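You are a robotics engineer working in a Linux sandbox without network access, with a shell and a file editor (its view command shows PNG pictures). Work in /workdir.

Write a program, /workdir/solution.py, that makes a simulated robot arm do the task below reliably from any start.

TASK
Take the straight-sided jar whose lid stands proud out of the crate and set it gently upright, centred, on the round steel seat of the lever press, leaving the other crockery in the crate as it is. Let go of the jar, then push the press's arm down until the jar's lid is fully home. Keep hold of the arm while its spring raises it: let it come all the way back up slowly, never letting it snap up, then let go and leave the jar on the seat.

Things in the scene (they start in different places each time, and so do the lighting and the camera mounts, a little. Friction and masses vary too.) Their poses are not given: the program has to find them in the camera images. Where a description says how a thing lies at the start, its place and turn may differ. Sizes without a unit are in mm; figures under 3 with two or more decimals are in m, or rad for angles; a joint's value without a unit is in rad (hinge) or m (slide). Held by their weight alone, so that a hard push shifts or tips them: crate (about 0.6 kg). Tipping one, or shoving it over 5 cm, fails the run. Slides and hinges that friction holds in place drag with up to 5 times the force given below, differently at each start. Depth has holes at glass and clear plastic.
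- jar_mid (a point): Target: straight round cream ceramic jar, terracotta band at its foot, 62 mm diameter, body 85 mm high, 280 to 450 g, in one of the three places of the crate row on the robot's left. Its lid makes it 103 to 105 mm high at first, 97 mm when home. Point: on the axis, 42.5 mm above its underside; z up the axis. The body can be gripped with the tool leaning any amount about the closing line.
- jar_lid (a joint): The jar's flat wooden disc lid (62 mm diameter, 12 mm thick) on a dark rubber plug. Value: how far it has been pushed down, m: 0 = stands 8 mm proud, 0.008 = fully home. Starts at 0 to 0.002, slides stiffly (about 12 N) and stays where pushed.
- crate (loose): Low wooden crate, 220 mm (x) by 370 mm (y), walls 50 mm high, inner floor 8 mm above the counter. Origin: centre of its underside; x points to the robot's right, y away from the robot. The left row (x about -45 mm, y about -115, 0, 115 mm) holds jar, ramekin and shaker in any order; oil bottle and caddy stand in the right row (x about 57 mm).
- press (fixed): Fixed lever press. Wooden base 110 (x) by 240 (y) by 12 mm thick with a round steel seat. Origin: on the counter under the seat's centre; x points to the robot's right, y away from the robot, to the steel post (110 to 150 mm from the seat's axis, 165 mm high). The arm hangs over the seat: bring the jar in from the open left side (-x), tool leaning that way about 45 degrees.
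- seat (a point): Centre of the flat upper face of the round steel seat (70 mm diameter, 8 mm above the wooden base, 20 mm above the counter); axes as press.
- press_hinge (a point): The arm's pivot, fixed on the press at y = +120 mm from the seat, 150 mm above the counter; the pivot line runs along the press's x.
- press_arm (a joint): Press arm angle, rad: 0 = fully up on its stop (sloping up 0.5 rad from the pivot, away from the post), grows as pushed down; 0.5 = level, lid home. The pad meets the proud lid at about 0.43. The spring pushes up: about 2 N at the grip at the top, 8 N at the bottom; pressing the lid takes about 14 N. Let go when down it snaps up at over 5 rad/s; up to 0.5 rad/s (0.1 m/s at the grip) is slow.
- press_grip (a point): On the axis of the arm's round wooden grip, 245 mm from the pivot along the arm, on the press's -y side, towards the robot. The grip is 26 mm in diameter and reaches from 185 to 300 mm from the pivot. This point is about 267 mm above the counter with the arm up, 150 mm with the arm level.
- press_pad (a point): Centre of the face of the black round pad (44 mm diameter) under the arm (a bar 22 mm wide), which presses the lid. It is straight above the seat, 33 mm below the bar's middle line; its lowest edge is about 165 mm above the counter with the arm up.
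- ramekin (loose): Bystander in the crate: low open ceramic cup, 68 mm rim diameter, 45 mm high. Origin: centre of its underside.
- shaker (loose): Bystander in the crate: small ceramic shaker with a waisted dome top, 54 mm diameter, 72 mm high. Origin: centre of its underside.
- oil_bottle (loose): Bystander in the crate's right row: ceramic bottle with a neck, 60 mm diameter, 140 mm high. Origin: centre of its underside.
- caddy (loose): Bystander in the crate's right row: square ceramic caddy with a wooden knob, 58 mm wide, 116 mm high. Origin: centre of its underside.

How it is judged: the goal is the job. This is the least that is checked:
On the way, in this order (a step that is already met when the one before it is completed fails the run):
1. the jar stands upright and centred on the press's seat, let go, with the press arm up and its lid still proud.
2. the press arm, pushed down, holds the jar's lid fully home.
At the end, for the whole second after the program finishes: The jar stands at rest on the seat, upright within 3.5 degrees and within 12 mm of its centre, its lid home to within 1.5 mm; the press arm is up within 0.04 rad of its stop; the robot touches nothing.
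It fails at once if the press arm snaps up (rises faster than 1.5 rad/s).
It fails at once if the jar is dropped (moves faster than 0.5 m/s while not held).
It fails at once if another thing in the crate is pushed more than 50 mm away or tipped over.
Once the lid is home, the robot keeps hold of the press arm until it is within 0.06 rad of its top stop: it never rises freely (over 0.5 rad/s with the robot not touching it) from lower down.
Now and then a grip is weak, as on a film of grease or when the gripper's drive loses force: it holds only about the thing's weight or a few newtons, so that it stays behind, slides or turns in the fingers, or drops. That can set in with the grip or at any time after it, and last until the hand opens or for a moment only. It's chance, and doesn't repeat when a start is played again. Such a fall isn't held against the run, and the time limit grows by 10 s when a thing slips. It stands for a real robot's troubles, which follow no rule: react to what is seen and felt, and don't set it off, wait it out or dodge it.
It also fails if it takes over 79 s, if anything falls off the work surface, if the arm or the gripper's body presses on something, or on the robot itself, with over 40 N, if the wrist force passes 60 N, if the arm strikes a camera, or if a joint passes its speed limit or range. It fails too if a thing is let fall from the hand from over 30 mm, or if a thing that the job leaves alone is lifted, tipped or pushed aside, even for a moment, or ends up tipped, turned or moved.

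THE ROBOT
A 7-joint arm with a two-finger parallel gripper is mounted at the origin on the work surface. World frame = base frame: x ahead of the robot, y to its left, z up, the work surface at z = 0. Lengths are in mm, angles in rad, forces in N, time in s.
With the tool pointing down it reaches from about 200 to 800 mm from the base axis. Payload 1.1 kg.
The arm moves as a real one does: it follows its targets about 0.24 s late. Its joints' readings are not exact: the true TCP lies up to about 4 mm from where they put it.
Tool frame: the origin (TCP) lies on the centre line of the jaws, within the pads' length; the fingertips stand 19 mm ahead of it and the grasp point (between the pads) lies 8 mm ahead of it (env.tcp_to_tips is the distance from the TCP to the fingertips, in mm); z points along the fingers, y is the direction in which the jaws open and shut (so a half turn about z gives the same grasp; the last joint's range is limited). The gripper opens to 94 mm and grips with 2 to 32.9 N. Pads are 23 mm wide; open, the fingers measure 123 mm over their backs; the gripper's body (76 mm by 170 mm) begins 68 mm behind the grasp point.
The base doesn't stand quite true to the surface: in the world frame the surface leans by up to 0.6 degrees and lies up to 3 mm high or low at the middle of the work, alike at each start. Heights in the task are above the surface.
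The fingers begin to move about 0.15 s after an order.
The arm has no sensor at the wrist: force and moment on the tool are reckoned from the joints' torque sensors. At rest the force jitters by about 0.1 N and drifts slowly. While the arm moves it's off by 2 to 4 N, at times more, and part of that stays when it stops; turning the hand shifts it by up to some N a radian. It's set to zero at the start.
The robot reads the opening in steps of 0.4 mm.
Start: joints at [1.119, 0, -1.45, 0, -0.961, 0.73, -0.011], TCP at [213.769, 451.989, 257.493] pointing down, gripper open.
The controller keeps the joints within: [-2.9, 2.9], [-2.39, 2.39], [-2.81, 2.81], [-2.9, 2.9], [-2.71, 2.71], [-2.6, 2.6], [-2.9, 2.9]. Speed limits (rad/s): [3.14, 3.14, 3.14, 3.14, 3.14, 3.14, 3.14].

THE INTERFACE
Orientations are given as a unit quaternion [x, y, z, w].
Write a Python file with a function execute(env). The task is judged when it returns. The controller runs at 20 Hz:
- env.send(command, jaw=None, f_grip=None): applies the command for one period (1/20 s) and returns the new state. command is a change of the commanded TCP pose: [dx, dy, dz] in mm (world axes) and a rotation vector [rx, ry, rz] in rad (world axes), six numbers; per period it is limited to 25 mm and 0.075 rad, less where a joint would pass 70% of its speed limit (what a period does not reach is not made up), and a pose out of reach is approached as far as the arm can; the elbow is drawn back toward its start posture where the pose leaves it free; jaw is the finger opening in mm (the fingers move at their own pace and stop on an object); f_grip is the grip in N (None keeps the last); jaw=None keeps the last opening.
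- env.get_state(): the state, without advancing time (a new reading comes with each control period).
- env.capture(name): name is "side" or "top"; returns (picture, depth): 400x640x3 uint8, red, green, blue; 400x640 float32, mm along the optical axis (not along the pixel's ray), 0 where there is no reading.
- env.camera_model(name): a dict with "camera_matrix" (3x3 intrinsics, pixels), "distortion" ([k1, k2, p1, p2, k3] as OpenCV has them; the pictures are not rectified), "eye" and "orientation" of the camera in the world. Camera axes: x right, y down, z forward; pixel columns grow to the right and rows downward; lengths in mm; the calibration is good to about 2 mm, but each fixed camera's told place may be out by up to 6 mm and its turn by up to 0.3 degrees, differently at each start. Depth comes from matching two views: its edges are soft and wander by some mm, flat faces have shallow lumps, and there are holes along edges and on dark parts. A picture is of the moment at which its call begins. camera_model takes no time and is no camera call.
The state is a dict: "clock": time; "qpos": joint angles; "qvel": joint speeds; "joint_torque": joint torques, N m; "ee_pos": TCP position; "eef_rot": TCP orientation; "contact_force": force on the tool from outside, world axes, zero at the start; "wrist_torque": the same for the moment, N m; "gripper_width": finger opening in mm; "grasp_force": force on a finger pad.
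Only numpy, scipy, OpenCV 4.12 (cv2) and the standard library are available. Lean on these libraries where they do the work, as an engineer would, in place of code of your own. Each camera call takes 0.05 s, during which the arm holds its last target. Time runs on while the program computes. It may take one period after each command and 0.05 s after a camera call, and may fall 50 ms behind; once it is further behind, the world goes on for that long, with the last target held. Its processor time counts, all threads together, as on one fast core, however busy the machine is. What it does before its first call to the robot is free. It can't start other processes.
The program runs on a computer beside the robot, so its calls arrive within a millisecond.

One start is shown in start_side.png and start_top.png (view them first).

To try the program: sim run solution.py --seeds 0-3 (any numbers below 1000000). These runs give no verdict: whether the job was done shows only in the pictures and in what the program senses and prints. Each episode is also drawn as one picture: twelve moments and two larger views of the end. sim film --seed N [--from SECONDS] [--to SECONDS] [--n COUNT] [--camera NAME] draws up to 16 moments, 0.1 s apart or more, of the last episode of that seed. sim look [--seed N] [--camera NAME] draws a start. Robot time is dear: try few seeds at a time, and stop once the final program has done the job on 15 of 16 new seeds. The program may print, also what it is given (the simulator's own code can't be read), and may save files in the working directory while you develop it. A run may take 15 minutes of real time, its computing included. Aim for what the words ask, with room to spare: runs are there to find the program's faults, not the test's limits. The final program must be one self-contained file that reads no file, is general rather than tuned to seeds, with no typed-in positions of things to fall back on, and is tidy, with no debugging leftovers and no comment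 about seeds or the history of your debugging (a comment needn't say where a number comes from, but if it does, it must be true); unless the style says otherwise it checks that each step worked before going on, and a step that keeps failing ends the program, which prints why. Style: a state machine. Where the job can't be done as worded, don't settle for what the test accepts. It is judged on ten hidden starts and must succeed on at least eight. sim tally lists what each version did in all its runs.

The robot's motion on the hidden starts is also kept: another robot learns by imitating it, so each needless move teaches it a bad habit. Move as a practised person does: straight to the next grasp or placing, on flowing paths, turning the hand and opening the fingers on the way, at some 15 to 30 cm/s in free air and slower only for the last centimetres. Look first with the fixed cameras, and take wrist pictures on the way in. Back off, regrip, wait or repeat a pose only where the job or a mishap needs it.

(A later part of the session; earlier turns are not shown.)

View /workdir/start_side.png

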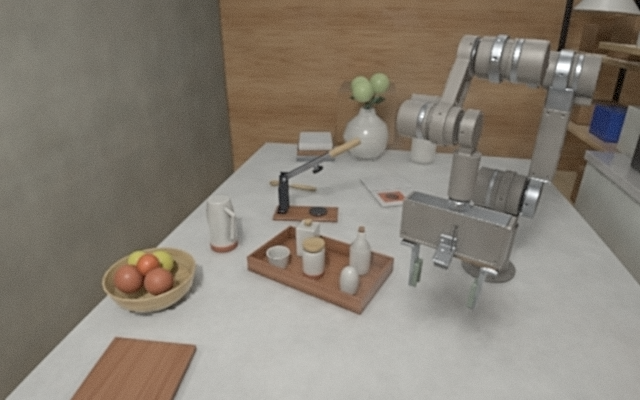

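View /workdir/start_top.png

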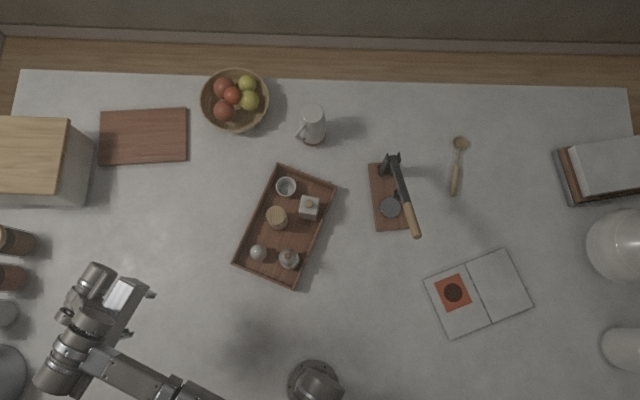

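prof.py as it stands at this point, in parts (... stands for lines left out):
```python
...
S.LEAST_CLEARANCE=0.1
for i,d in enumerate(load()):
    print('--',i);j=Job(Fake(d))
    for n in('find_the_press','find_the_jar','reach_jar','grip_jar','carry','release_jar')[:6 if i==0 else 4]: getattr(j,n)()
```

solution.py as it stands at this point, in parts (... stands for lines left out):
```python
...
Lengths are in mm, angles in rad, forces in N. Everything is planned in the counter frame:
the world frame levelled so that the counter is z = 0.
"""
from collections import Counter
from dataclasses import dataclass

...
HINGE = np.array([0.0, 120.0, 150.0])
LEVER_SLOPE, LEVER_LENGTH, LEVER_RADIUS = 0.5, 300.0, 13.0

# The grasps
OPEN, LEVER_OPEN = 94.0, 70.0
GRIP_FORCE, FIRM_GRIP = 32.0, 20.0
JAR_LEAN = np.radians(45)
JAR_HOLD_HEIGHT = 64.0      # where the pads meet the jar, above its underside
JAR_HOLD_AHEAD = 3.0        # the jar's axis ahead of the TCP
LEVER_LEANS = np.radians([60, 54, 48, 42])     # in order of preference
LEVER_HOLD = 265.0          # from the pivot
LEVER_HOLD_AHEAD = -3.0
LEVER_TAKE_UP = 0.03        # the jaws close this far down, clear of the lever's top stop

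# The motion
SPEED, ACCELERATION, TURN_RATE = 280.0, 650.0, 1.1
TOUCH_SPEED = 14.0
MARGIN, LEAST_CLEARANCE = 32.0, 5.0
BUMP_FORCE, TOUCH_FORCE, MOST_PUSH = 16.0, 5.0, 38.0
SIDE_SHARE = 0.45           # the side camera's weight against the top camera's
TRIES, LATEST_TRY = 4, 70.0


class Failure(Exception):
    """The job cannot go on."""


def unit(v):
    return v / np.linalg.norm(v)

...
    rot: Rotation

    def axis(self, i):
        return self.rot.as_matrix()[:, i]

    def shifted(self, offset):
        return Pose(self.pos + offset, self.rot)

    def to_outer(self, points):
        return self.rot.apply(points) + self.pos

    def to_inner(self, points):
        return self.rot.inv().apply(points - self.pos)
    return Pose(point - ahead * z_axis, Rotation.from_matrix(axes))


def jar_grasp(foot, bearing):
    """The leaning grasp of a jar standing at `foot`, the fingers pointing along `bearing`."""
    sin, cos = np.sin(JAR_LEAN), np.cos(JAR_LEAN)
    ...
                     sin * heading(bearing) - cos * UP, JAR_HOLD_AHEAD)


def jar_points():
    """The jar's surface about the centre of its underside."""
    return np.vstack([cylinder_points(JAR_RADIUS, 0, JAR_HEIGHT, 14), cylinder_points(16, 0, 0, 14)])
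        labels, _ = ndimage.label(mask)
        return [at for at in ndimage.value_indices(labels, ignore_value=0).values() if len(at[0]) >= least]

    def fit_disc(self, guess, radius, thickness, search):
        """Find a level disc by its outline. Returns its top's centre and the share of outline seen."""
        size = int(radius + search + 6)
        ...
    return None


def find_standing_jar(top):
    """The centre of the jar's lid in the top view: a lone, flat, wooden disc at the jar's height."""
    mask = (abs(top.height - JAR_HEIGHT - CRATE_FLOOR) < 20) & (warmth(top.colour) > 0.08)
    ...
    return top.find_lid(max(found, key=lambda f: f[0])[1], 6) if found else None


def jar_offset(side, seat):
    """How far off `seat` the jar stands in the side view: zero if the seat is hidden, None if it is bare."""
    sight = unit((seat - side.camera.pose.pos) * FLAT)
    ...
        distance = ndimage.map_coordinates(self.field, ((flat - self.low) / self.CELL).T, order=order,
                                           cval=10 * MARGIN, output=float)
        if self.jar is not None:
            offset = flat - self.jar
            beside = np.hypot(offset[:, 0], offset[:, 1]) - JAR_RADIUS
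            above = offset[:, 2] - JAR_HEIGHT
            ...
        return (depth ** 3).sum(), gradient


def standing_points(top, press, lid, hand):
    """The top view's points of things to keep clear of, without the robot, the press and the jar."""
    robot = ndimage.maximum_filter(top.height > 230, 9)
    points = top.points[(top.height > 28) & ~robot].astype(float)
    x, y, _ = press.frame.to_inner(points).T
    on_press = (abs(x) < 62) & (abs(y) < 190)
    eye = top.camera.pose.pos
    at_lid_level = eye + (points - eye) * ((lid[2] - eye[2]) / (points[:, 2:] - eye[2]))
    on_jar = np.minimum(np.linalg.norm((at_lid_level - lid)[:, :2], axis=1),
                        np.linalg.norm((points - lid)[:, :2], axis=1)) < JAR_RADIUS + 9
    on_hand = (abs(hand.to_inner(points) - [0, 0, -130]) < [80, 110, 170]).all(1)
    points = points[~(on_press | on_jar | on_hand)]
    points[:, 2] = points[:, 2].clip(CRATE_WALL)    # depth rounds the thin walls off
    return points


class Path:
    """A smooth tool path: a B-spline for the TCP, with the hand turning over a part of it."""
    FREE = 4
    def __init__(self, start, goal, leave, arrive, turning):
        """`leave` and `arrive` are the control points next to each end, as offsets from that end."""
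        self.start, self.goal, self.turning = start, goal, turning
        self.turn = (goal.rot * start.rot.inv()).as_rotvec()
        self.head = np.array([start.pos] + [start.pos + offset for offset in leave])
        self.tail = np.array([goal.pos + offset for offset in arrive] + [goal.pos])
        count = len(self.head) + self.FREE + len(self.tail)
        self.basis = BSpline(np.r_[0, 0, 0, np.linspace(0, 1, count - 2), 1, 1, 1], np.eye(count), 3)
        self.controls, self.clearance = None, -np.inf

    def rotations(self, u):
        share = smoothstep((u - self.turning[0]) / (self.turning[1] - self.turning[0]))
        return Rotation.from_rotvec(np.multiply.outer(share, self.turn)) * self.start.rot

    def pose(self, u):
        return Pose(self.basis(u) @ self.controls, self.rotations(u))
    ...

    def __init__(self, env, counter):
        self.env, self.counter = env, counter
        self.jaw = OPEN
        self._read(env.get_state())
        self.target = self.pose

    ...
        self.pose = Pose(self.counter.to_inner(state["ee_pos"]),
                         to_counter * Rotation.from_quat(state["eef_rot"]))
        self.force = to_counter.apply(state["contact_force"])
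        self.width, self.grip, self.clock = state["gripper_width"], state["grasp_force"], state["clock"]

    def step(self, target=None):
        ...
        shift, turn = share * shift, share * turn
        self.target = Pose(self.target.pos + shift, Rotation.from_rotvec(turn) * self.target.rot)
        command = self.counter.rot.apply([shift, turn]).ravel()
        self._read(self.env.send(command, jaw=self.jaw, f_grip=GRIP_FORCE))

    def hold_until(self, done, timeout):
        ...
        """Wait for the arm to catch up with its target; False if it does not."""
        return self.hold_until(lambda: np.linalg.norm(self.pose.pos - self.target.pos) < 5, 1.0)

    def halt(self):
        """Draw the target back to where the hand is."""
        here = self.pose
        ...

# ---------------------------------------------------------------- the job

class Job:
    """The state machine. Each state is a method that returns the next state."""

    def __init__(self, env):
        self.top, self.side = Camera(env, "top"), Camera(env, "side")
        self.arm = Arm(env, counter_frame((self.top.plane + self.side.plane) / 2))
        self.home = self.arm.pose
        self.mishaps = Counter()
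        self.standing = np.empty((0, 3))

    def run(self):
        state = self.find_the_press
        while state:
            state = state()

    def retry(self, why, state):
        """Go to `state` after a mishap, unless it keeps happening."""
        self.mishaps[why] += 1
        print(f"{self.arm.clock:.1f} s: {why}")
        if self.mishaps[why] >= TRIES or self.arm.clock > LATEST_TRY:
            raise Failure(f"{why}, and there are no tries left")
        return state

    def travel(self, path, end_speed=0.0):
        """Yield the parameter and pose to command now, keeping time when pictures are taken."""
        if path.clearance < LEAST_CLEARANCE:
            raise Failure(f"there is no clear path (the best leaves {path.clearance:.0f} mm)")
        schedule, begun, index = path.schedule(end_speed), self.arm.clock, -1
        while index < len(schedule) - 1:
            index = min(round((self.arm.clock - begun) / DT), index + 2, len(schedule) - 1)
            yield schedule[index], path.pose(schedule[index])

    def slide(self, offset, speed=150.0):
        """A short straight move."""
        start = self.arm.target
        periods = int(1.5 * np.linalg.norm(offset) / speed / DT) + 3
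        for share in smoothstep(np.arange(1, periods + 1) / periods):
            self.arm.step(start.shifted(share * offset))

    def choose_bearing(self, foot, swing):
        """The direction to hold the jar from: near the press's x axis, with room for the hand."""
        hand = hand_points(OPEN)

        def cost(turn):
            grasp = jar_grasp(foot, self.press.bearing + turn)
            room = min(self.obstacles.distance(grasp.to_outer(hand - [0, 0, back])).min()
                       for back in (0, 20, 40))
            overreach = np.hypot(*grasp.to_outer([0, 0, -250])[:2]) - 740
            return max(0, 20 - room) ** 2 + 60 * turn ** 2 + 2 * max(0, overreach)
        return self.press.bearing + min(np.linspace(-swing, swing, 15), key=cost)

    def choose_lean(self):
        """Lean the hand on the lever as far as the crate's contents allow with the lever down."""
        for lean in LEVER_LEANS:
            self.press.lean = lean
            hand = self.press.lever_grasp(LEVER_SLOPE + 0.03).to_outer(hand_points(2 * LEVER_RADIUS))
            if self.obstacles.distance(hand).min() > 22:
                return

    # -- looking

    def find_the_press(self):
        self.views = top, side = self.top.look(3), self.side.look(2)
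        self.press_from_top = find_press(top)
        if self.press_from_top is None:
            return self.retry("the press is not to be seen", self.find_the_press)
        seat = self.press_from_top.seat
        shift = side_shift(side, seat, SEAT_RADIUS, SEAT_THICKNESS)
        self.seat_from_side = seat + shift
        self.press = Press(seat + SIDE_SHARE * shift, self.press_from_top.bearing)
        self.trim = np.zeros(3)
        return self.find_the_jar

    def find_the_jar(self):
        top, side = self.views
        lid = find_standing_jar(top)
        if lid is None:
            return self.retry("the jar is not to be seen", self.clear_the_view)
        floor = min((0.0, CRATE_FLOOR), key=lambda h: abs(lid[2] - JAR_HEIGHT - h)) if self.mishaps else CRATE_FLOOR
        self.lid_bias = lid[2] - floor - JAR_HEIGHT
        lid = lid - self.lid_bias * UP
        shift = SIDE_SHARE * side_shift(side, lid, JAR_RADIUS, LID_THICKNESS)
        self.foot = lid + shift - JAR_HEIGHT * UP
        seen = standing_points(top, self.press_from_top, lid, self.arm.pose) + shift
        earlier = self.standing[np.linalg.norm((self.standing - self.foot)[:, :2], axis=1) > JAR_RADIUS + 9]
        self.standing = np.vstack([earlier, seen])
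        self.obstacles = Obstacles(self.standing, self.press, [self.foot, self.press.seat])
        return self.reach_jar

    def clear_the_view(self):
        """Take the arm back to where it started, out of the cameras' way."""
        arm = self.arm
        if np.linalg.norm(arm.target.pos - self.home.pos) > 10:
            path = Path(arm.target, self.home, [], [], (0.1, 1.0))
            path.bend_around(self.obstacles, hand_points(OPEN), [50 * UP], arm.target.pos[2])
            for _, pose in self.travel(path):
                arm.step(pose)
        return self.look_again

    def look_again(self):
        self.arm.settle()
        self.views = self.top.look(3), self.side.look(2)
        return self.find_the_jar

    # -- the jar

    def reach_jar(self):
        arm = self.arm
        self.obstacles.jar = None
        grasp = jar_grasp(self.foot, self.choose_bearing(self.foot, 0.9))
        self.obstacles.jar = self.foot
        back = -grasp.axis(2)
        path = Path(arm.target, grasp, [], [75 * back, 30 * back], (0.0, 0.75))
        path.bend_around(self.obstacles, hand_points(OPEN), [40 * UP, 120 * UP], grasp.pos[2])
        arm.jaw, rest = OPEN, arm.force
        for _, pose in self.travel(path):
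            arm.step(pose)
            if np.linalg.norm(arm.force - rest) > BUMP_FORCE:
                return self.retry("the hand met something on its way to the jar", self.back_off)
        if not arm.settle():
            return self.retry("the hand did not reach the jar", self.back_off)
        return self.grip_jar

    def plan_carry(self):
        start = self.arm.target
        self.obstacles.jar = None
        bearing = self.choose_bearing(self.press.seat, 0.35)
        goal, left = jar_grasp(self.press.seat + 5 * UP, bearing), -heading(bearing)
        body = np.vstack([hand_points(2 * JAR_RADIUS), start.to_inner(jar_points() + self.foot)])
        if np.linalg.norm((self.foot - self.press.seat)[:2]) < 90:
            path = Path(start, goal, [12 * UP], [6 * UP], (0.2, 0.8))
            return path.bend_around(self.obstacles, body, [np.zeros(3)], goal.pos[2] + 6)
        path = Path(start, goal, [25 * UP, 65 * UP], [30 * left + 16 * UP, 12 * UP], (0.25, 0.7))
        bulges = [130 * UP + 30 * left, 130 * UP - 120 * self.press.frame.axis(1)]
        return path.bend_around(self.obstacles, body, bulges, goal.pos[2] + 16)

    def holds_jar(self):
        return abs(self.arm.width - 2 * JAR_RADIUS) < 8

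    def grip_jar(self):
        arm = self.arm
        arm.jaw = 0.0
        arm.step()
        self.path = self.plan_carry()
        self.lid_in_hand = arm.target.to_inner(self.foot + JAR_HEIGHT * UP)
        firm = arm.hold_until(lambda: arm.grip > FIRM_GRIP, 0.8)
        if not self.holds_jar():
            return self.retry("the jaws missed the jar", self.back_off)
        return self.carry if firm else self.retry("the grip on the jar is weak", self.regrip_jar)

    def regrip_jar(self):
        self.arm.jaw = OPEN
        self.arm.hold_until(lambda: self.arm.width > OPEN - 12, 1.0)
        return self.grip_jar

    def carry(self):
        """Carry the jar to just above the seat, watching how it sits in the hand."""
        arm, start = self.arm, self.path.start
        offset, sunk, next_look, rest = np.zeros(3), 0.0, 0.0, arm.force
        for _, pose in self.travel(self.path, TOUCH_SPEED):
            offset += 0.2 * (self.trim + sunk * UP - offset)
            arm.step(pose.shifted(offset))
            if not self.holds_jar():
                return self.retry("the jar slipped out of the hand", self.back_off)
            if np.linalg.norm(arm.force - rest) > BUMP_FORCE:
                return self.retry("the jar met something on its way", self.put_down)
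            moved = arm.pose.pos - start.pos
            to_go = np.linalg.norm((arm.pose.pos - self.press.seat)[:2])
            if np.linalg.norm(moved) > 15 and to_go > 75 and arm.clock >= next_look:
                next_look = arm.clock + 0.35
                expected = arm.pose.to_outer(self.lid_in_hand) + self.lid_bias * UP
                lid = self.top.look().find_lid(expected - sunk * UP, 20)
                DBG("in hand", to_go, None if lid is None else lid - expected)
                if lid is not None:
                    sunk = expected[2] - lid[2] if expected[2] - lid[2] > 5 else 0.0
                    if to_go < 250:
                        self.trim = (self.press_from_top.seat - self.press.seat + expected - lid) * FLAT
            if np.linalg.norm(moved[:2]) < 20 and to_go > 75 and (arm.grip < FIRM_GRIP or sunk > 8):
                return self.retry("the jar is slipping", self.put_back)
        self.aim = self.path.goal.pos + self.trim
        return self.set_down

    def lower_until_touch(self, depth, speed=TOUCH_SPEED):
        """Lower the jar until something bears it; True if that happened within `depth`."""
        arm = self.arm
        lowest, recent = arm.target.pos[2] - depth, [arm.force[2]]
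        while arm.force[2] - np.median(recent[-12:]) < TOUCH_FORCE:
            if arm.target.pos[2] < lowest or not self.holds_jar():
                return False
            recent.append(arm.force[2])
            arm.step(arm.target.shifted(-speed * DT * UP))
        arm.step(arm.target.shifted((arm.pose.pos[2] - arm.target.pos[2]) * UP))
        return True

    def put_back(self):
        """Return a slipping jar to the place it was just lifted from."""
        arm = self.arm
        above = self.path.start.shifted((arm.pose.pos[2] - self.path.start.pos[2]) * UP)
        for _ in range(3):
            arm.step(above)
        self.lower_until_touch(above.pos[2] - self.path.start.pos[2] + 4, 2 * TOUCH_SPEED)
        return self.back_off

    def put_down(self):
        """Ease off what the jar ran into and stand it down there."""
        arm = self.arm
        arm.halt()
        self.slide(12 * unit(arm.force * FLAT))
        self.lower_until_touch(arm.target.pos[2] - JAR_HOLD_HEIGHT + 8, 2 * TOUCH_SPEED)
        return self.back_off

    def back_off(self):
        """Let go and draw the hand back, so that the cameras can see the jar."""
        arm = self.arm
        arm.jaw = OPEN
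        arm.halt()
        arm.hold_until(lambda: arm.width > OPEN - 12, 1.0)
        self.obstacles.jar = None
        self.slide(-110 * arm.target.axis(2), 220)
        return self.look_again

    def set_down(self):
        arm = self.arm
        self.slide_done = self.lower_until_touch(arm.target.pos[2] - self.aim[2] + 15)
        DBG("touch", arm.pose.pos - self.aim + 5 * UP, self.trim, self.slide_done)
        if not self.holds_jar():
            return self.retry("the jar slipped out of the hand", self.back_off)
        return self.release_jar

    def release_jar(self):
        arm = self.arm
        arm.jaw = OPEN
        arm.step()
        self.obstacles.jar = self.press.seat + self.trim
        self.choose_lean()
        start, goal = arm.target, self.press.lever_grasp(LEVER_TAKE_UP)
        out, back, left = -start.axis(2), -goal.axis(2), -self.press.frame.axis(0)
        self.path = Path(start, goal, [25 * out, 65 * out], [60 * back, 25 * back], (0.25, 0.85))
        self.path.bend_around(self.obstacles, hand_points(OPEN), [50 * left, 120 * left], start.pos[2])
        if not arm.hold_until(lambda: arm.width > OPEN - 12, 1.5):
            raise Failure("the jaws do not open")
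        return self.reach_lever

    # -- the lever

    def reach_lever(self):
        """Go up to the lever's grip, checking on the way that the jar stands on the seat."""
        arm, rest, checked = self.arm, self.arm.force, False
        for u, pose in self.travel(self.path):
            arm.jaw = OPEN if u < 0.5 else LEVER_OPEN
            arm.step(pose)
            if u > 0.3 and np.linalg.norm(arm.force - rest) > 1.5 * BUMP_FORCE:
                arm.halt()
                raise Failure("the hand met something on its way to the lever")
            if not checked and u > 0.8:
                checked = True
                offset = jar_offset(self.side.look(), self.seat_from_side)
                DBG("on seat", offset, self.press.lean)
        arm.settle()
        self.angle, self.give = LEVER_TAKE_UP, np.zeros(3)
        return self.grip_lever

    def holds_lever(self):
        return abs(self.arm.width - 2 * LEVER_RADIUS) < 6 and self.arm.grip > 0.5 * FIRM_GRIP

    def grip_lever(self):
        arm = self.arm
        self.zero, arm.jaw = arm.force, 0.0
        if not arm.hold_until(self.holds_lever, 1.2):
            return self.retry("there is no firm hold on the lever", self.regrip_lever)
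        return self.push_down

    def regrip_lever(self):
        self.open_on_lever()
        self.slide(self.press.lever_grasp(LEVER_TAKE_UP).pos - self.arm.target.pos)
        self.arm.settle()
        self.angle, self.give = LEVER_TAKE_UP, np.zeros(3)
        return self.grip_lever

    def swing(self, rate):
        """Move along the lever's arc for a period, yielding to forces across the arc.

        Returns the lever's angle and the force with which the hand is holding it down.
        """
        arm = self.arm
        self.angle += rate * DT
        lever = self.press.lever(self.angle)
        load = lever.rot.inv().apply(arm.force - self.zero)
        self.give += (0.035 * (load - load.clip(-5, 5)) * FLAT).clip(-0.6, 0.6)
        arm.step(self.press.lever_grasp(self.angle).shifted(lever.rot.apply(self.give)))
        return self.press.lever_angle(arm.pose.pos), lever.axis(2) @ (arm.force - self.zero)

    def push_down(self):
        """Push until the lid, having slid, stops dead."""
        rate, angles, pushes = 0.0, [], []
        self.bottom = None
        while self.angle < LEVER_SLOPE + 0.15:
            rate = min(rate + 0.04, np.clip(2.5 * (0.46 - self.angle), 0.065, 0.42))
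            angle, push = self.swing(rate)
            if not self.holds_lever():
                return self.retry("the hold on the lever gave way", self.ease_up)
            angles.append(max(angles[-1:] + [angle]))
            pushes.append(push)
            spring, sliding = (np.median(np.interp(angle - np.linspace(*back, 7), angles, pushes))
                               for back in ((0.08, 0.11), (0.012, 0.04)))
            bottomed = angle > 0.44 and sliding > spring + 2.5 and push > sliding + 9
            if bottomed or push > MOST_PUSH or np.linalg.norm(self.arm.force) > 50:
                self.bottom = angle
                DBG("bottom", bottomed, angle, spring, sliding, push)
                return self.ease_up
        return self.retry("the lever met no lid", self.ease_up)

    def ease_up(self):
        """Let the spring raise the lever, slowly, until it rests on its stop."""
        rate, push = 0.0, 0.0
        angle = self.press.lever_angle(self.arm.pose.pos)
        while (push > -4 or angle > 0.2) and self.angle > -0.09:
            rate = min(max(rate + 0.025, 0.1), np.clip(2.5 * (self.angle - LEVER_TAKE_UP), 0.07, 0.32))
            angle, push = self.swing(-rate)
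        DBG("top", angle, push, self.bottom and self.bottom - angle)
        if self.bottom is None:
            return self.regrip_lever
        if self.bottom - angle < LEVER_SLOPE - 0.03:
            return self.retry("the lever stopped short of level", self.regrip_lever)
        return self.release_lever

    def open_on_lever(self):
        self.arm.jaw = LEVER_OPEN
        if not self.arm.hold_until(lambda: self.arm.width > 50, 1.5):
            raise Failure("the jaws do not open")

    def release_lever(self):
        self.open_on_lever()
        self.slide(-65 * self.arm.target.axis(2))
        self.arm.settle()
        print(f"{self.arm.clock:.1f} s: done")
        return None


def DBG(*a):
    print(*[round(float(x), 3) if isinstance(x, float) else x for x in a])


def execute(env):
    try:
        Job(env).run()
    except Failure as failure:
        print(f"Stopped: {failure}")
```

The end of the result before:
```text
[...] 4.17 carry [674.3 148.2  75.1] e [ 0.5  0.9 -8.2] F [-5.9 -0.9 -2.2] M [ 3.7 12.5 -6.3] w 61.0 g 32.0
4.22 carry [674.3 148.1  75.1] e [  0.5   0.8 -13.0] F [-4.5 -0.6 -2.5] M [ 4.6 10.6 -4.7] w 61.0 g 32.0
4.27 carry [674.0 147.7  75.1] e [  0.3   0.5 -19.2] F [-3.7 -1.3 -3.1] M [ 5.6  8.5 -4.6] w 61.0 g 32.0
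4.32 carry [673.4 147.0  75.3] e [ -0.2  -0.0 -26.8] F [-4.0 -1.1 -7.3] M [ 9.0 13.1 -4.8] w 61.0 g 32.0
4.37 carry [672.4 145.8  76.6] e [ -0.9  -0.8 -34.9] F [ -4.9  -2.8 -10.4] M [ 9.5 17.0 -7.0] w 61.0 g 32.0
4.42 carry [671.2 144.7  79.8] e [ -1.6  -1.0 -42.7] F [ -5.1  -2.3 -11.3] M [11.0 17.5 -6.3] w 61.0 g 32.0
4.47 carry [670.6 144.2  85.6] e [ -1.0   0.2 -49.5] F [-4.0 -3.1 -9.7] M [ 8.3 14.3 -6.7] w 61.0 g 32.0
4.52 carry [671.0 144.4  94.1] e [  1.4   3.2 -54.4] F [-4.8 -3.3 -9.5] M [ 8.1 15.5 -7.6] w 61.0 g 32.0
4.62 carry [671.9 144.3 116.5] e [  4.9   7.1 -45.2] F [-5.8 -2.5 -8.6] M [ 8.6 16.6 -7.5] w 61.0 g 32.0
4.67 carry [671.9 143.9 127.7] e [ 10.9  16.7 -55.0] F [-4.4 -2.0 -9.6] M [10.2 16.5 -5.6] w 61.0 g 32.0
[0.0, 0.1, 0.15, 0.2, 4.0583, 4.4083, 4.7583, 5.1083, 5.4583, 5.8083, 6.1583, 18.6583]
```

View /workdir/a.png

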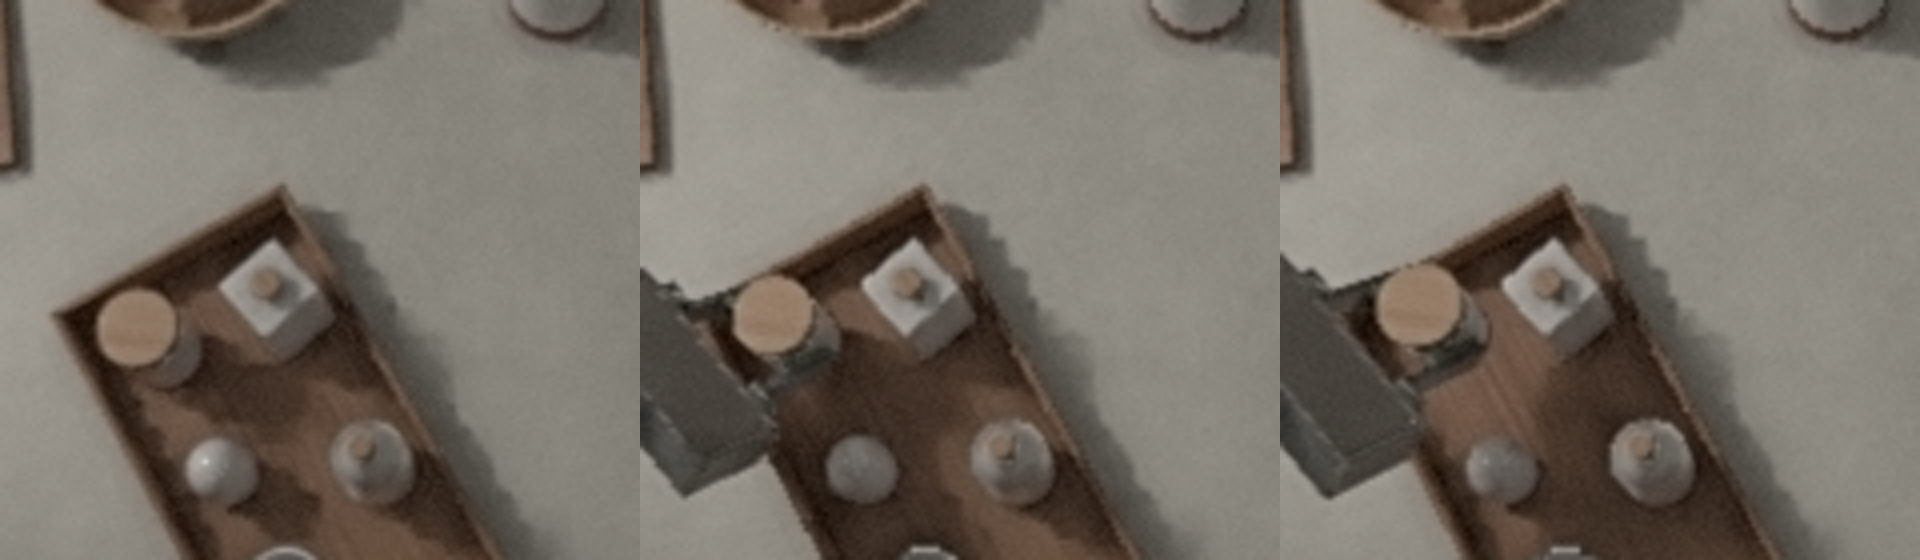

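```bash
cd /workdir; cat > ed.py <<'E'
s=open('solution.py').read()
def rep(a,b):
    global s
    assert s.count(a)==1,a
    s=s.replace(a,b)
def between(a,b,new):
    global s
    i=s.index(a); j=s.index(b,i); s=s[:i]+new+s[j:]
rep("from collections import Counter","from collections import Counter, deque")
between("# The grasps","class Failure",'''# The grasps
OPEN, LEVER_OPEN = 94.0, 66.0
GRIP_FORCE, SOFT_GRIP, FIRM_GRIP = 32.0, 9.0, 20.0
JAR_LEAN = np.radians(45)
JAR_HOLD_HEIGHT = 66.0      # where the pads meet the jar, above its underside
JAR_HOLD_AHEAD = 7.0        # the jar's axis ahead of the TCP
LEVER_LEANS = np.radians([60, 54, 48, 42])     # in order of preference
LEVER_HOLD = 265.0          # from the pivot
LEVER_HOLD_AHEAD = -3.0
LEVER_TAKE_UP = 0.025       # the jaws close this far down, clear of the lever's top stop

# The motion
SPEED, ACCELERATION, TURN_RATE = 280.0, 650.0, 1.1
TOUCH_SPEED = 14.0
MARGIN, LEAST_CLEARANCE = 32.0, 5.0
BUMP_FORCE, TOUCH_FORCE, MOST_PUSH = 14.0, 5.0, 38.0
WRIST_RANGE = 2.7

# The checks
SIDE_SHARE = 0.45           # the side camera's weight against the top camera's
OFF_CENTRE = 9.5
TRIES, LATEST_TRY = 4, 70.0


''')
between("def jar_grasp(","def jar_points",'''def standing_jar(foot, bearing=0.0):
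    """A jar's pose: origin under its foot, z up its axis, x the way the fingers will point."""
    return Pose(foot, Rotation.from_rotvec(bearing * UP))


def jar_grasp(jar):
    sin, cos = np.sin(JAR_LEAN), np.cos(JAR_LEAN)
    forward, up = jar.axis(0), jar.axis(2)
    return tool_pose(jar.pos + JAR_HOLD_HEIGHT * up, cos * forward + sin * up, sin * forward - cos * up,
                     JAR_HOLD_AHEAD)


def wrist_turn(place, x_axis):
    """Roughly the last joint's turn for a tool at `place`: zero with its x axis toward the base."""
    return np.angle(complex(*x_axis[:2]) / complex(*-place[:2]))


''')
between("def find_standing_jar","def jar_offset",'''def find_lid_anywhere(top):
    """The centre of a standing jar's lid in the top view: a lone wooden disc at the jar's height."""
    wooden = warmth(top.colour) > np.median(warmth(top.colour[abs(top.height) < 6])) + 0.05
    found = []
    for blob in top.blobs(ndimage.binary_closing(wooden & (abs(top.height - JAR_HEIGHT - CRATE_FLOOR) < 20)), 120):
        points = top.points[blob]
        middle = np.nanmedian(points, 0).astype(float)
        spread = np.nanstd(points[:, :2], 0)
        if np.hypot(*middle[:2]) < 850 and spread.min() > 10 and spread.max() < 21:
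            centre, outline = top.fit_disc(middle, JAR_RADIUS, LID_THICKNESS, 14)
            if outline > 0.55:
                found.append((outline, centre))
    return top.find_lid(max(found, key=lambda f: f[0])[1], 6) if found else None


def find_lying_jar(top, obstacles):
    """The pose of a jar on its side: a ridge of the jar's size where nothing stood before."""
    mask = (top.height > 42) & (top.height < 90) & ~top.robot()
    mask[mask] = obstacles.distance(top.points[mask]) > 7
    for blob in top.blobs(ndimage.binary_opening(ndimage.binary_closing(mask), iterations=2) & mask, 300):
        points, colours = top.points[blob].astype(float), top.colour[blob]
        crest = np.percentile(points[:, 2], 80)
        ridge = points[points[:, 2] > crest - 12] * FLAT
        middle = ridge.mean(0)
        axis = np.linalg.svd(ridge - middle, full_matrices=False)[2][0]
        ends = np.percentile((ridge - middle) @ axis, [1, 99])
        if abs(np.ptp(ends) - JAR_HEIGHT) > 22 or not 45 < np.hypot(*middle[:2]) < 800:
            continue
        middle += axis * ends.mean()
        along = (points - middle) @ axis
        red, green, blue = (colours / colours.sum(1, keepdims=True)).T
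        yellow = (green - blue) - 0.4 * (red - blue)    # more so on the wooden lid than on the terracotta foot
        tip = np.ptp(ends) / 2 - 12
        axis = axis * np.sign(yellow[along > tip].mean() - yellow[along < -tip].mean())
        turn = wrist_turn(middle, axis)
        axis = Rotation.from_rotvec((np.clip(turn, -WRIST_RANGE, WRIST_RANGE) - turn) * UP).apply(axis)
        return Pose(middle + (crest - JAR_RADIUS) * UP - axis * JAR_HEIGHT / 2,
                    Rotation.from_matrix(np.c_[-UP, np.cross(axis, -UP), axis]))
    return None


''')
rep('''    def fit_disc(''','''    def robot(self):
        """The pixels of the robot and other tall things, with their blurred edges."""
        return ndimage.maximum_filter(self.height > 230, 9)

    def fit_disc(''')
between("            offset = flat - self.jar","            to_jar",'''            offset = self.jar.to_inner(flat)
            beside = np.hypot(offset[:, 0], offset[:, 1]) - JAR_RADIUS
            above = abs(offset[:, 2] - JAR_HEIGHT / 2) - JAR_HEIGHT / 2
''')
between("def standing_points","class Path",'''def standing_points(top, press, lid, hand):
    """The top view's points of things to keep clear of, without the robot, the press and the jar."""
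    points = top.points[(top.height > 28) & ~top.robot()].astype(float)
    x, y, _ = press.frame.to_inner(points).T
    on_press = (abs(x) < 62) & (abs(y) < 190)
    eye = top.camera.pose.pos
    at_lid_level = eye + (points - eye) * ((lid[2] - eye[2]) / (points[:, 2:] - eye[2]))
    on_jar = np.minimum(np.linalg.norm((at_lid_level - lid)[:, :2], axis=1),
                        np.linalg.norm((points - lid)[:, :2], axis=1)) < JAR_RADIUS + 9
    on_hand = (abs(hand.to_inner(points) - [0, 0, -130]) < [80, 110, 170]).all(1)
    points = points[~(on_press | on_jar | on_hand)]
    points[:, 2] = points[:, 2].clip(CRATE_WALL + 5)    # depth rounds the thin walls off
    return points


''')
rep('''        self.turn = (goal.rot * start.rot.inv()).as_rotvec()
''','''        spin = wrist_turn(goal.pos, goal.axis(0)) - wrist_turn(start.pos, start.axis(0))
        self.spin = spin * UP * (abs(spin) > 2)     # a big turn goes the way round that the wrist can
        self.turn = (Rotation.from_rotvec(-self.spin) * goal.rot * start.rot.inv()).as_rotvec()
''')
rep('''        return Rotation.from_rotvec(np.multiply.outer(share, self.turn)) * self.start.rot
''','''        spin, turn = (Rotation.from_rotvec(np.multiply.outer(share, v)) for v in (self.spin, self.turn))
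        return spin * turn * self.start.rot
''')
rep("self.controls, self.clearance = None, -np.inf","self.controls, self.clearance, self.is_clear = None, -np.inf, False")
rep('''                break
        return self
''','''                break
        at_start = obstacles.distance(self.start.to_outer(body)).min()
        self.is_clear = self.clearance > min(LEAST_CLEARANCE, at_start - 2)
        return self
''')
rep('''        self.jaw = OPEN
        self._read''','''        self.jaw, self.squeeze = OPEN, GRIP_FORCE
        self.recent_forces = deque(maxlen=12)
        self._read''')
rep('''        self.width, self.grip''','''        self.recent_forces.append(self.force)
        self.jolt = self.force - np.median(self.recent_forces, 0)   # free of the reading's slow errors
        self.width, self.grip''')
rep("f_grip=GRIP_FORCE","f_grip=self.squeeze")
rep('''    def halt(self):''','''    def bumped(self):
        return np.linalg.norm(self.jolt) > BUMP_FORCE

    def open(self, width):
        """Open the jaws and wait until they are nearly there."""
        self.jaw = width
        if not self.hold_until(lambda: self.width > width - 14, 1.5):
            raise Failure("the jaws do not open")

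    def slide(self, offset, speed=150.0):
        """A short straight move."""
        start = self.target
        periods = int(1.5 * np.linalg.norm(offset) / speed / DT) + 3
        for share in smoothstep(np.arange(1, periods + 1) / periods):
            self.step(start.shifted(share * offset))

    def travel(self, path, end_speed=0.0):
        """Yield the path's parameter and pose to command now, keeping time when pictures are taken."""
        if not path.is_clear:
            raise Failure(f"there is no clear path (the best leaves {path.clearance:.0f} mm)")
        schedule, begun, index = path.schedule(end_speed), self.clock, -1
        while index < len(schedule) - 1:
            index = min(round((self.clock - begun) / DT), index + 2, len(schedule) - 1)
            yield schedule[index], path.pose(schedule[index])

    def halt(self):''')
between("class Job:","def DBG",'''class Job:
    """The state machine. Each state is a method that returns the next state."""

    def __init__(self, env):
        self.top, self.side = Camera(env, "top"), Camera(env, "side")
        self.arm = Arm(env, counter_frame((self.top.plane + self.side.plane) / 2))
        self.home = self.arm.pose
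        self.mishaps = Counter()
        self.press = self.obstacles = self.jar = self.path = None
        self.seat_from_top = self.seat_from_side = None     # the seat as each camera places it
        self.jar_shift = np.zeros(3)    # from the top camera's idea of the jar's place to both cameras'
        self.lid_bias = 0.0             # the top camera's error in the lid's height
        self.trim = np.zeros(3)         # the hand's offset that centres the held jar on the seat
        self.angle, self.give = 0.0, np.zeros(3)    # the hand's target along and across the lever's arc
        self.free_force = np.zeros(3)   # the force reading just before the lever is gripped
        self.bottom = None              # the angle at which the lever stopped on the lid

    def run(self):
        state = self.look
        while state:
            state = state()

    def retry(self, why, state):
        """Go to `state` after a mishap, unless it keeps happening."""
        self.mishaps[why] += 1
        print(f"{self.arm.clock:.1f} s: {why}")
        if self.mishaps[why] >= TRIES or self.arm.clock > LATEST_TRY:
            raise Failure(f"{why}, and there are no tries left")
        return state

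    # -- choices and plans

    def facing(self, foot, swing):
        """The pose of a jar at `foot` to be held near the press's x axis, with room for the hand."""
        hand = hand_points(OPEN)
        self.obstacles.jar = None

        def cost(turn):
            grasp = jar_grasp(standing_jar(foot, self.press.bearing + turn))
            room = min(self.obstacles.distance(grasp.to_outer(hand - [0, 0, back])).min()
                       for back in (0, 20, 40))
            overreach = np.hypot(*grasp.to_outer([0, 0, -250])[:2]) - 740
            return max(0, 22 - room) ** 2 + 40 * turn ** 2 + 2 * max(0, overreach)
        return standing_jar(foot, self.press.bearing + min(np.linspace(-swing, swing, 19), key=cost))

    def plan_carry(self):
        start = self.arm.target
        seated = self.facing(self.press.seat + 5 * UP, 0.35)
        goal, left = jar_grasp(seated), -seated.axis(0)
        body = np.vstack([hand_points(2 * JAR_RADIUS), start.to_inner(self.jar.to_outer(jar_points()))])
        if self.jar.axis(2)[2] > 0.9 and np.linalg.norm((self.jar.pos - self.press.seat)[:2]) < 90:
            path = Path(start, goal, [12 * UP], [6 * UP], (0.2, 0.8))
            return path.bend_around(self.obstacles, body, [np.zeros(3)], goal.pos[2] + 6)
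        path = Path(start, goal, [25 * UP, 65 * UP], [30 * left + 16 * UP, 12 * UP], (0.25, 0.7))
        bulges = [130 * UP + 30 * left, 130 * UP - 120 * self.press.frame.axis(1), 100 * UP + 150 * left]
        return path.bend_around(self.obstacles, body, bulges, goal.pos[2] + 16)

    def plan_to_lever(self):
        """Lean the hand as far as the crate's contents allow with the lever down, and plan the way there."""
        self.obstacles.jar = standing_jar(self.press.seat + self.trim)
        for self.press.lean in LEVER_LEANS:
            hand = self.press.lever_grasp(LEVER_SLOPE + 0.03).to_outer(hand_points(2 * LEVER_RADIUS))
            if self.obstacles.distance(hand[hand[:, 2] < 180]).min() > 22:
                break
        start, goal = self.arm.target, self.press.lever_grasp(LEVER_TAKE_UP)
        out, back, left = -start.axis(2), -goal.axis(2), -self.press.frame.axis(0)
        path = Path(start, goal, [25 * out, 65 * out], [60 * back, 25 * back], (0.25, 0.85))
        return path.bend_around(self.obstacles, hand_points(OPEN), [50 * left, 120 * left], start.pos[2])

    # -- states: looking

    def look(self):
        top, side = self.top.look(3), self.side.look(2)
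        press, lid = find_press(top), find_lid_anywhere(top)
        if press is None or lid is None:
            return self.retry(f"the {'jar' if press else 'press'} is not to be seen", self.look)
        shift = side_shift(side, press.seat, SEAT_RADIUS, SEAT_THICKNESS)
        self.seat_from_top, self.seat_from_side = press.seat, press.seat + shift
        self.press = Press(press.seat + SIDE_SHARE * shift, press.bearing)
        self.lid_bias = lid[2] - CRATE_FLOOR - JAR_HEIGHT
        lid = lid - self.lid_bias * UP
        self.jar_shift = SIDE_SHARE * side_shift(side, lid, JAR_RADIUS, LID_THICKNESS)
        foot = lid + self.jar_shift - JAR_HEIGHT * UP
        standing = standing_points(top, press, lid, self.arm.pose) + self.jar_shift
        self.obstacles = Obstacles(standing, self.press, [foot, self.press.seat])
        self.jar = self.facing(foot, 0.9)
        return self.reach_jar

    def spot_jar(self):
        """The pose of a jar that got away, standing or lying, or None."""
        top, correction = self.top.look(3), self.jar_shift - self.lid_bias * UP
        lid = find_lid_anywhere(top)
        if lid is not None:
            return self.facing(lid + correction - JAR_HEIGHT * UP, 0.9)
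        self.obstacles.jar = None
        lying = find_lying_jar(top, self.obstacles)
        if lying is not None:
            return lying.shifted(correction)
        offset = jar_offset(self.side.look(), self.seat_from_side)
        return self.facing(self.press.seat + offset, 0.35) if offset is not None and offset.any() else None

    def look_again(self):
        """Find the jar after a mishap; if it is rolling, watch until it rests."""
        self.arm.settle()
        self.trim, before, end = np.zeros(3), None, self.arm.clock + 6
        while self.arm.clock < end:
            self.jar = self.spot_jar()
            if self.jar is None:
                return self.retry("the jar is not to be seen", self.clear_the_view)
            DBG("spotted", self.jar.pos, self.jar.axis(2) * 10)
            if self.jar.axis(2)[2] > 0.9 or (before and np.linalg.norm(self.jar.pos - before.pos) < 3):
                return self.reach_jar
            before = self.jar
            self.arm.hold_until(lambda: False, 0.3)
        return self.retry("the jar does not come to rest", self.look_again)

    def clear_the_view(self):
        """Take the arm back to where it started, out of the cameras' way."""
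        arm = self.arm
        if np.linalg.norm(arm.target.pos - self.home.pos) > 10:
            path = Path(arm.target, self.home, [-40 * arm.target.axis(2)], [], (0.2, 1.0))
            path.bend_around(self.obstacles, hand_points(OPEN), [50 * UP], arm.target.pos[2])
            for _, pose in arm.travel(path):
                arm.step(pose)
        return self.look_again

    # -- states: the jar

    def reach_jar(self):
        arm, grasp = self.arm, jar_grasp(self.jar)
        self.obstacles.jar = self.jar
        back = -grasp.axis(2)
        path = Path(arm.target, grasp, [], [75 * back, 30 * back], (0.0, 0.75))
        bulges = [40 * UP, 120 * UP, -120 * self.press.frame.axis(0)]
        path.bend_around(self.obstacles, hand_points(OPEN), bulges, grasp.pos[2])
        arm.jaw = OPEN
        for _, pose in arm.travel(path):
            arm.step(pose)
            if arm.bumped():
                arm.halt()
                return self.retry("the hand met something on its way to the jar", self.back_off)
        if not arm.settle():
            return self.retry("the hand did not reach the jar", self.back_off)
        return self.grip_jar

    def holds_jar(self):
        return abs(self.arm.width - 2 * JAR_RADIUS) < 8

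    def grip_jar(self):
        arm = self.arm
        arm.jaw, arm.squeeze = 0.0, GRIP_FORCE
        arm.step()
        self.path = self.plan_carry()
        firm = arm.hold_until(lambda: arm.grip > FIRM_GRIP, 0.8)
        if not self.holds_jar():
            return self.retry("the jaws missed the jar", self.back_off)
        return self.carry if firm else self.retry("the grip on the jar is weak", self.put_back)

    def carry(self):
        """Carry the jar to just above the seat, watching how it sits in the hand."""
        arm, start = self.arm, self.path.start
        foot_and_lid = start.to_inner(self.jar.to_outer([0 * UP, JAR_HEIGHT * UP]))
        offset, sunk, next_look = np.zeros(3), 0.0, 0.0
        for _, pose in arm.travel(self.path, TOUCH_SPEED):
            offset += 0.2 * (self.trim + sunk * UP - offset)
            arm.step(pose.shifted(offset))
            moved = arm.pose.pos - start.pos
            foot, lid = arm.pose.to_outer(foot_and_lid)
            to_go = np.linalg.norm((foot - self.press.seat - self.trim)[:2])
            if not self.holds_jar():
                return self.retry("the jar slipped out of the hand", self.back_off)
            if to_go < 5 and np.linalg.norm(moved) > 30 and arm.jolt[2] > 1.5 * TOUCH_FORCE:
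                arm.step(arm.pose)
                return self.release_jar
            if arm.bumped():
                return self.retry("the jar met something on its way", self.put_down)
            upright = lid[2] - foot[2] > 0.99 * JAR_HEIGHT
            if upright and np.linalg.norm(moved) > 15 and to_go > 75 and arm.clock >= next_look:
                next_look = arm.clock + 0.35
                seen = self.top.look().find_lid(lid + (self.lid_bias - sunk) * UP, 20)
                DBG("in hand", to_go, None if seen is None else seen - lid - self.lid_bias * UP, arm.grip)
                if seen is not None:
                    lower = lid[2] + self.lid_bias - seen[2]
                    sunk = lower if lower > 6 else 0.0
                    if to_go < 250:
                        self.trim = (self.seat_from_top - self.press.seat + lid - seen) * FLAT
            if np.linalg.norm(moved[:2]) < 20 and to_go > 75 and (arm.grip < FIRM_GRIP or sunk > 9):
                return self.retry("the jar is slipping", self.put_back)
        return self.set_down

    def lower_jar(self, lowest, speed):
        """Lower the jar until something bears it, or to a TCP height at which something must."""
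        arm = self.arm
        while arm.jolt[2] < TOUCH_FORCE and arm.target.pos[2] > lowest and self.holds_jar():
            arm.step(arm.target.shifted(-speed * DT * UP))
        arm.step(arm.target.shifted((arm.pose.pos[2] - arm.target.pos[2]) * UP))

    def set_down(self):
        self.lower_jar(self.path.goal.pos[2] - 18, TOUCH_SPEED)
        DBG("touch", self.arm.pose.pos - self.path.goal.pos - self.trim + 5 * UP, self.trim)
        if not self.holds_jar():
            return self.retry("the jar slipped out of the hand", self.back_off)
        return self.release_jar

    def release_jar(self):
        self.arm.jaw = OPEN
        self.arm.step()
        self.path = self.plan_to_lever()
        self.arm.open(OPEN)
        return self.reach_lever

    def put_back(self):
        """Return a slipping jar to the place it was just lifted from, and take hold afresh."""
        arm, start = self.arm, self.path.start
        arm.step(start.shifted((arm.pose.pos[2] - start.pos[2]) * UP))
        arm.settle()
        self.lower_jar(start.pos[2] - 6 * (arm.target.pos[2] > start.pos[2] + 3), 3 * TOUCH_SPEED)
        if not self.holds_jar():
            return self.back_off
        arm.open(OPEN)
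        arm.slide(start.pos - arm.target.pos)
        arm.settle()
        return self.grip_jar

    def put_down(self):
        """Ease off what the jar ran into and stand it down there."""
        arm, away = self.arm, unit(self.arm.jolt * FLAT)
        arm.halt()
        arm.slide(15 * away)
        arm.hold_until(lambda: np.linalg.norm(arm.jolt) < 2, 1.0)
        self.lower_jar(JAR_HOLD_HEIGHT - 6, 2 * TOUCH_SPEED)
        return self.back_off

    def back_off(self):
        """Let go and draw the hand back, so that the cameras can see the jar."""
        arm = self.arm
        arm.open(OPEN)
        self.obstacles.jar = None
        out = -arm.target.axis(2)
        path = Path(arm.target, arm.target.shifted(100 * out + 40 * UP), [30 * out], [], (0.0, 1.0))
        path.bend_around(self.obstacles, hand_points(OPEN), [np.zeros(3)], arm.target.pos[2])
        for _, pose in arm.travel(path):
            arm.step(pose)
        return self.look_again

    # -- states: the lever

    def reach_lever(self):
        """Go up to the lever's grip, checking on the way that the jar stands on the seat."""
        arm, checked = self.arm, False
        for u, pose in arm.travel(self.path):
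            arm.jaw = OPEN if u < 0.5 else LEVER_OPEN
            arm.step(pose)
            if u > 0.2 and arm.bumped():
                arm.halt()
                return self.retry("the hand met something on its way to the lever", self.back_off)
            if not checked and u > 0.72:
                checked = True
                offset = jar_offset(self.side.look(), self.seat_from_side)
                DBG("on seat", offset, self.press.lean)
                if offset is None:
                    return self.retry("the jar is not on the seat", self.clear_the_view)
                if np.linalg.norm(offset) > OFF_CENTRE:
                    self.jar = self.facing(self.press.seat + self.trim + offset, 0.35)
                    return self.retry("the jar is off the seat's centre", self.reach_jar)
        return self.grip_lever

    def swing(self, rate):
        """Move along the lever's arc for a period, yielding to forces across the arc.

        Returns the lever's angle and the force with which the hand is holding it down.
        """
        arm = self.arm
        self.angle += rate * DT
        lever = self.press.lever(self.angle)
        load = lever.rot.inv().apply(arm.force - self.free_force)
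        self.give += (0.035 * (load - load.clip(-5, 5)) * FLAT).clip(-0.6, 0.6)
        arm.step(self.press.lever_grasp(self.angle).shifted(lever.rot.apply(self.give)))
        return self.press.lever_angle(arm.pose.pos), lever.axis(2) @ (arm.force - self.free_force)

    def holds_lever(self):
        return abs(self.arm.width - 2 * LEVER_RADIUS) < 6 and self.arm.grip > SOFT_GRIP + 1

    def grip_lever(self):
        """Close softly, so that the hand can settle on the lever, then grip."""
        arm = self.arm
        arm.settle()
        self.angle, self.give, self.free_force = LEVER_TAKE_UP, np.zeros(3), arm.force
        arm.jaw, arm.squeeze, begun = 0.0, SOFT_GRIP, arm.clock
        while not self.holds_lever():
            if arm.clock > begun + 1.8:
                return self.retry("there is no firm hold on the lever", self.regrip_lever)
            if arm.width < 2 * LEVER_RADIUS + 5 or arm.clock > begun + 1.0:
                arm.squeeze = GRIP_FORCE
            self.swing(0.0)
        arm.squeeze = GRIP_FORCE
        return self.push_down

    def regrip_lever(self):
        self.arm.open(LEVER_OPEN)
        self.arm.slide(self.press.lever_grasp(LEVER_TAKE_UP).pos - self.arm.target.pos)
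        return self.grip_lever

    def push_down(self):
        """Push until the lid, having slid, stops dead; a stiffer lid gets the most push it can need."""
        rate, angles, pushes = 0.0, [], []
        self.bottom = None
        while self.angle < LEVER_SLOPE + 0.17:
            rate = min(rate + 0.04, np.clip(2.5 * (0.47 - self.angle), 0.07, 0.42))
            angle, push = self.swing(rate)
            if not self.holds_lever():
                return self.retry("the hold on the lever gave way", self.ease_up)
            angles.append(max(angles[-1:] + [angle]))
            pushes.append(push)
            spring, sliding = (np.median(np.interp(angle - np.linspace(*before, 7), angles, pushes))
                               for before in ((0.08, 0.11), (0.012, 0.04)))
            stopped = angle > 0.44 and sliding > spring + 2.5 and push > sliding + 9
            if stopped or push > MOST_PUSH or np.linalg.norm(self.arm.force - self.free_force) > 48:
                self.bottom = angle
                DBG("bottom", stopped, angle, spring, sliding, push)
                return self.ease_up
        return self.retry("the lever met no lid", self.ease_up)

    def ease_up(self):
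        """Let the spring raise the lever, slowly, until it rests on its stop."""
        rate, pushes, on_stop = 0.0, deque(maxlen=12), False
        while not on_stop and self.angle > -0.09:
            rate = min(max(rate + 0.025, 0.1), np.clip(2.5 * (self.angle - 0.01), 0.07, 0.3))
            angle, push = self.swing(-rate)
            pushes.append(push)
            on_stop = angle < 0.07 and push < min(np.median(pushes) - 4.5, -2)
        DBG("top", angle, push, self.bottom and self.bottom - angle)
        if self.bottom is None:
            return self.regrip_lever
        if self.bottom - angle < LEVER_SLOPE - 0.03:
            return self.retry("the lever stopped short of level", self.regrip_lever)
        return self.release_lever

    def release_lever(self):
        arm = self.arm
        arm.open(LEVER_OPEN)
        arm.slide(-65 * arm.target.axis(2))
        arm.settle()
        print(f"{arm.clock:.1f} s: the lid is home and the lever is up")
        return None


''')
open('solution.py','w').write(s)
E
python3 ed.py
sed -i "s/'find_the_press','find_the_jar'/'look'/; s/\[:6 if i==0 else 4\]/[:5 if i<2 else 3]/" prof.py off.py; python3 prof.py; python3 - <<'E'
exec(open('off.py').read().split('ims=[]')[0])
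for d in load():
    j=Job(Fake(d));j.look();t=j.top.look(3);l=find_lid_anywhere(t);u,v=j.top.pixels(l).astype(int)
    b=np.arctan2(*j.jar.axis(0)[1::-1])-j.press.bearing
    j.arm.target=jar_grasp(standing_jar(j.press.seat,j.press.bearing));p=j.plan_to_lever()
    print('%.3f %.3f'%(warmth(t.colour[v-4:v+4,u-4:u+4]).mean(),np.median(warmth(t.colour[abs(t.height)<6]))),'turn %.2f lean %.0f clr %.0f'%(b,np.degrees(j.press.lean),p.clearance))
E
```

```text
-- 0
 99  99  99  99  99  99  99  99  99  96  91  87  67  52  43  37  30  21  17  15  13 | 12 zmax 259
 22  25  26  30  24  23  23  24  28  26  32  45  72  90  73  43  19  20  25  23  23 | 16 zmax 224
 17  34  48  57  64  68  75  75  73  85  97  99  99  99  96  70  50  39  30  24  24 | 17 zmax 290
-- 1
 99  99  99  99  99  99  99  99  99  88  77  68  58  49  41  33  25  19  16  15  16 | 16 zmax 258
 23  23  24  32  34  30  28  24  25  24  26  29  37  33  22  33  17  20  25  22  23 | 17 zmax 190
 32  41  55  69  75  78  80  77  67  68  86  99  99  99  81  61  46  37  31  25  25 | 25 zmax 290
-- 2
 99  99  99  99  99  99  99  99  99  91  81  71  61  51  42  33  25  18  12  12  12 | 12 zmax 260
 19  25  26  27  25  21  20  25  25  28  32  52  69  84  80  48  25  21  25  22  23 | 19 zmax 209
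-- 3
 99  99  99  99  99  99  99  86  74  65  57  51  45  39  34  29  23  18  16  15  16 | 16 zmax 257
 26  37  40  43  39  33  28  27  31  28  38  57  80  99  72  44  25  23  26  22  21 | 21 zmax 158
-- 4
 99  99  99  99  99  99  99  99  99  99  99  88  76  65  53  41  30  21  17  16  15 | 15 zmax 258
 18  23  25  35  34  26  24  23  23  26  33  47  45  53  71  43  25  22  26  22  23 | 19 zmax 190
-- 5
 99  99  99  99  99  99  85  74  64  56  50  44  39  36  32  28  23  18  16  15  12 | 12 zmax 263
 22  26  27  32  36  31  25  23  27  36  45  40  33  24  26  30  16  21  25  22  22 | 16 zmax 174
-- 6
 99  99  99  99  99  98  85  76  68  61  55  49  44  39  35  30  23  18  16  15  16 | 16 zmax 255
 19  20  24  37  36  31  25  28  30  31  61  84  99  99  86  54  28  24  27  23  22 | 20 zmax 158
-- 7
 99  99  99  99  99  99  99  99  99  93  85  76  66  57  47  37  28  20  17  15  12 | 13 zmax 261
 21  22  24  34  27  20  21  28  27  29  55  74  99  99  99  66  31  20  26  23  23 | 18 zmax 211
-- 8
 99  99  99  99  99  99  99  99  99  97  89  80  70  58  48  36  23  16  17  16  16 | 16 zmax 256
 25  29  32  32  34  29  22  22  25  35  36  47  61  82  66  41  22  23  26  22  22 | 21 zmax 174
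-- 9
 99  99  99  99  99  99  99  99  99  99  99  87  74  61  50  38  28  20  17  15  16 | 16 zmax 260
 23  23  25  30  32  28  25  22  22  23  23  34  34  57  70  41  22  22  26  23  22 | 21 zmax 178
-- 10
 99  99  99  99  99  99  99  91  77  66  57  50  43  37  32  28  22  18  16  15  13 | 13 zmax 257
 20  26  28  33  31  21  20  21  29  37  62  72  92  99  99  60  29  20  25  23  22 | 18 zmax 211
-- 11
 99  99  99  99  99  99  99  99  99  99  96  89  78  62  48  38  28  21  17  15  16 | 16 zmax 258
 26  29  32  41  44  35  29  25  26  23  26  27  30  46  53  37  22  23  26  23  23 | 21 zmax 165
0.134 0.024 turn 0.40 lean 60 clr 16
0.116 0.013 turn -0.20 lean 60 clr 16
0.111 0.014 turn -0.10 lean 60 clr 16
0.118 0.022 turn -0.40 lean 60 clr 16
0.124 0.009 turn 0.80 lean 60 clr 16
0.124 0.021 turn -0.90 lean 60 clr 16
0.118 0.025 turn -0.40 lean 60 clr 16
0.118 0.030 turn 0.40 lean 60 clr 16
0.129 0.017 turn 0.60 lean 60 clr 16
0.108 0.010 turn 0.20 lean 60 clr 16
0.133 0.025 turn -0.50 lean 60 clr 16
0.128 0.023 turn 0.10 lean 60 clr 16
```

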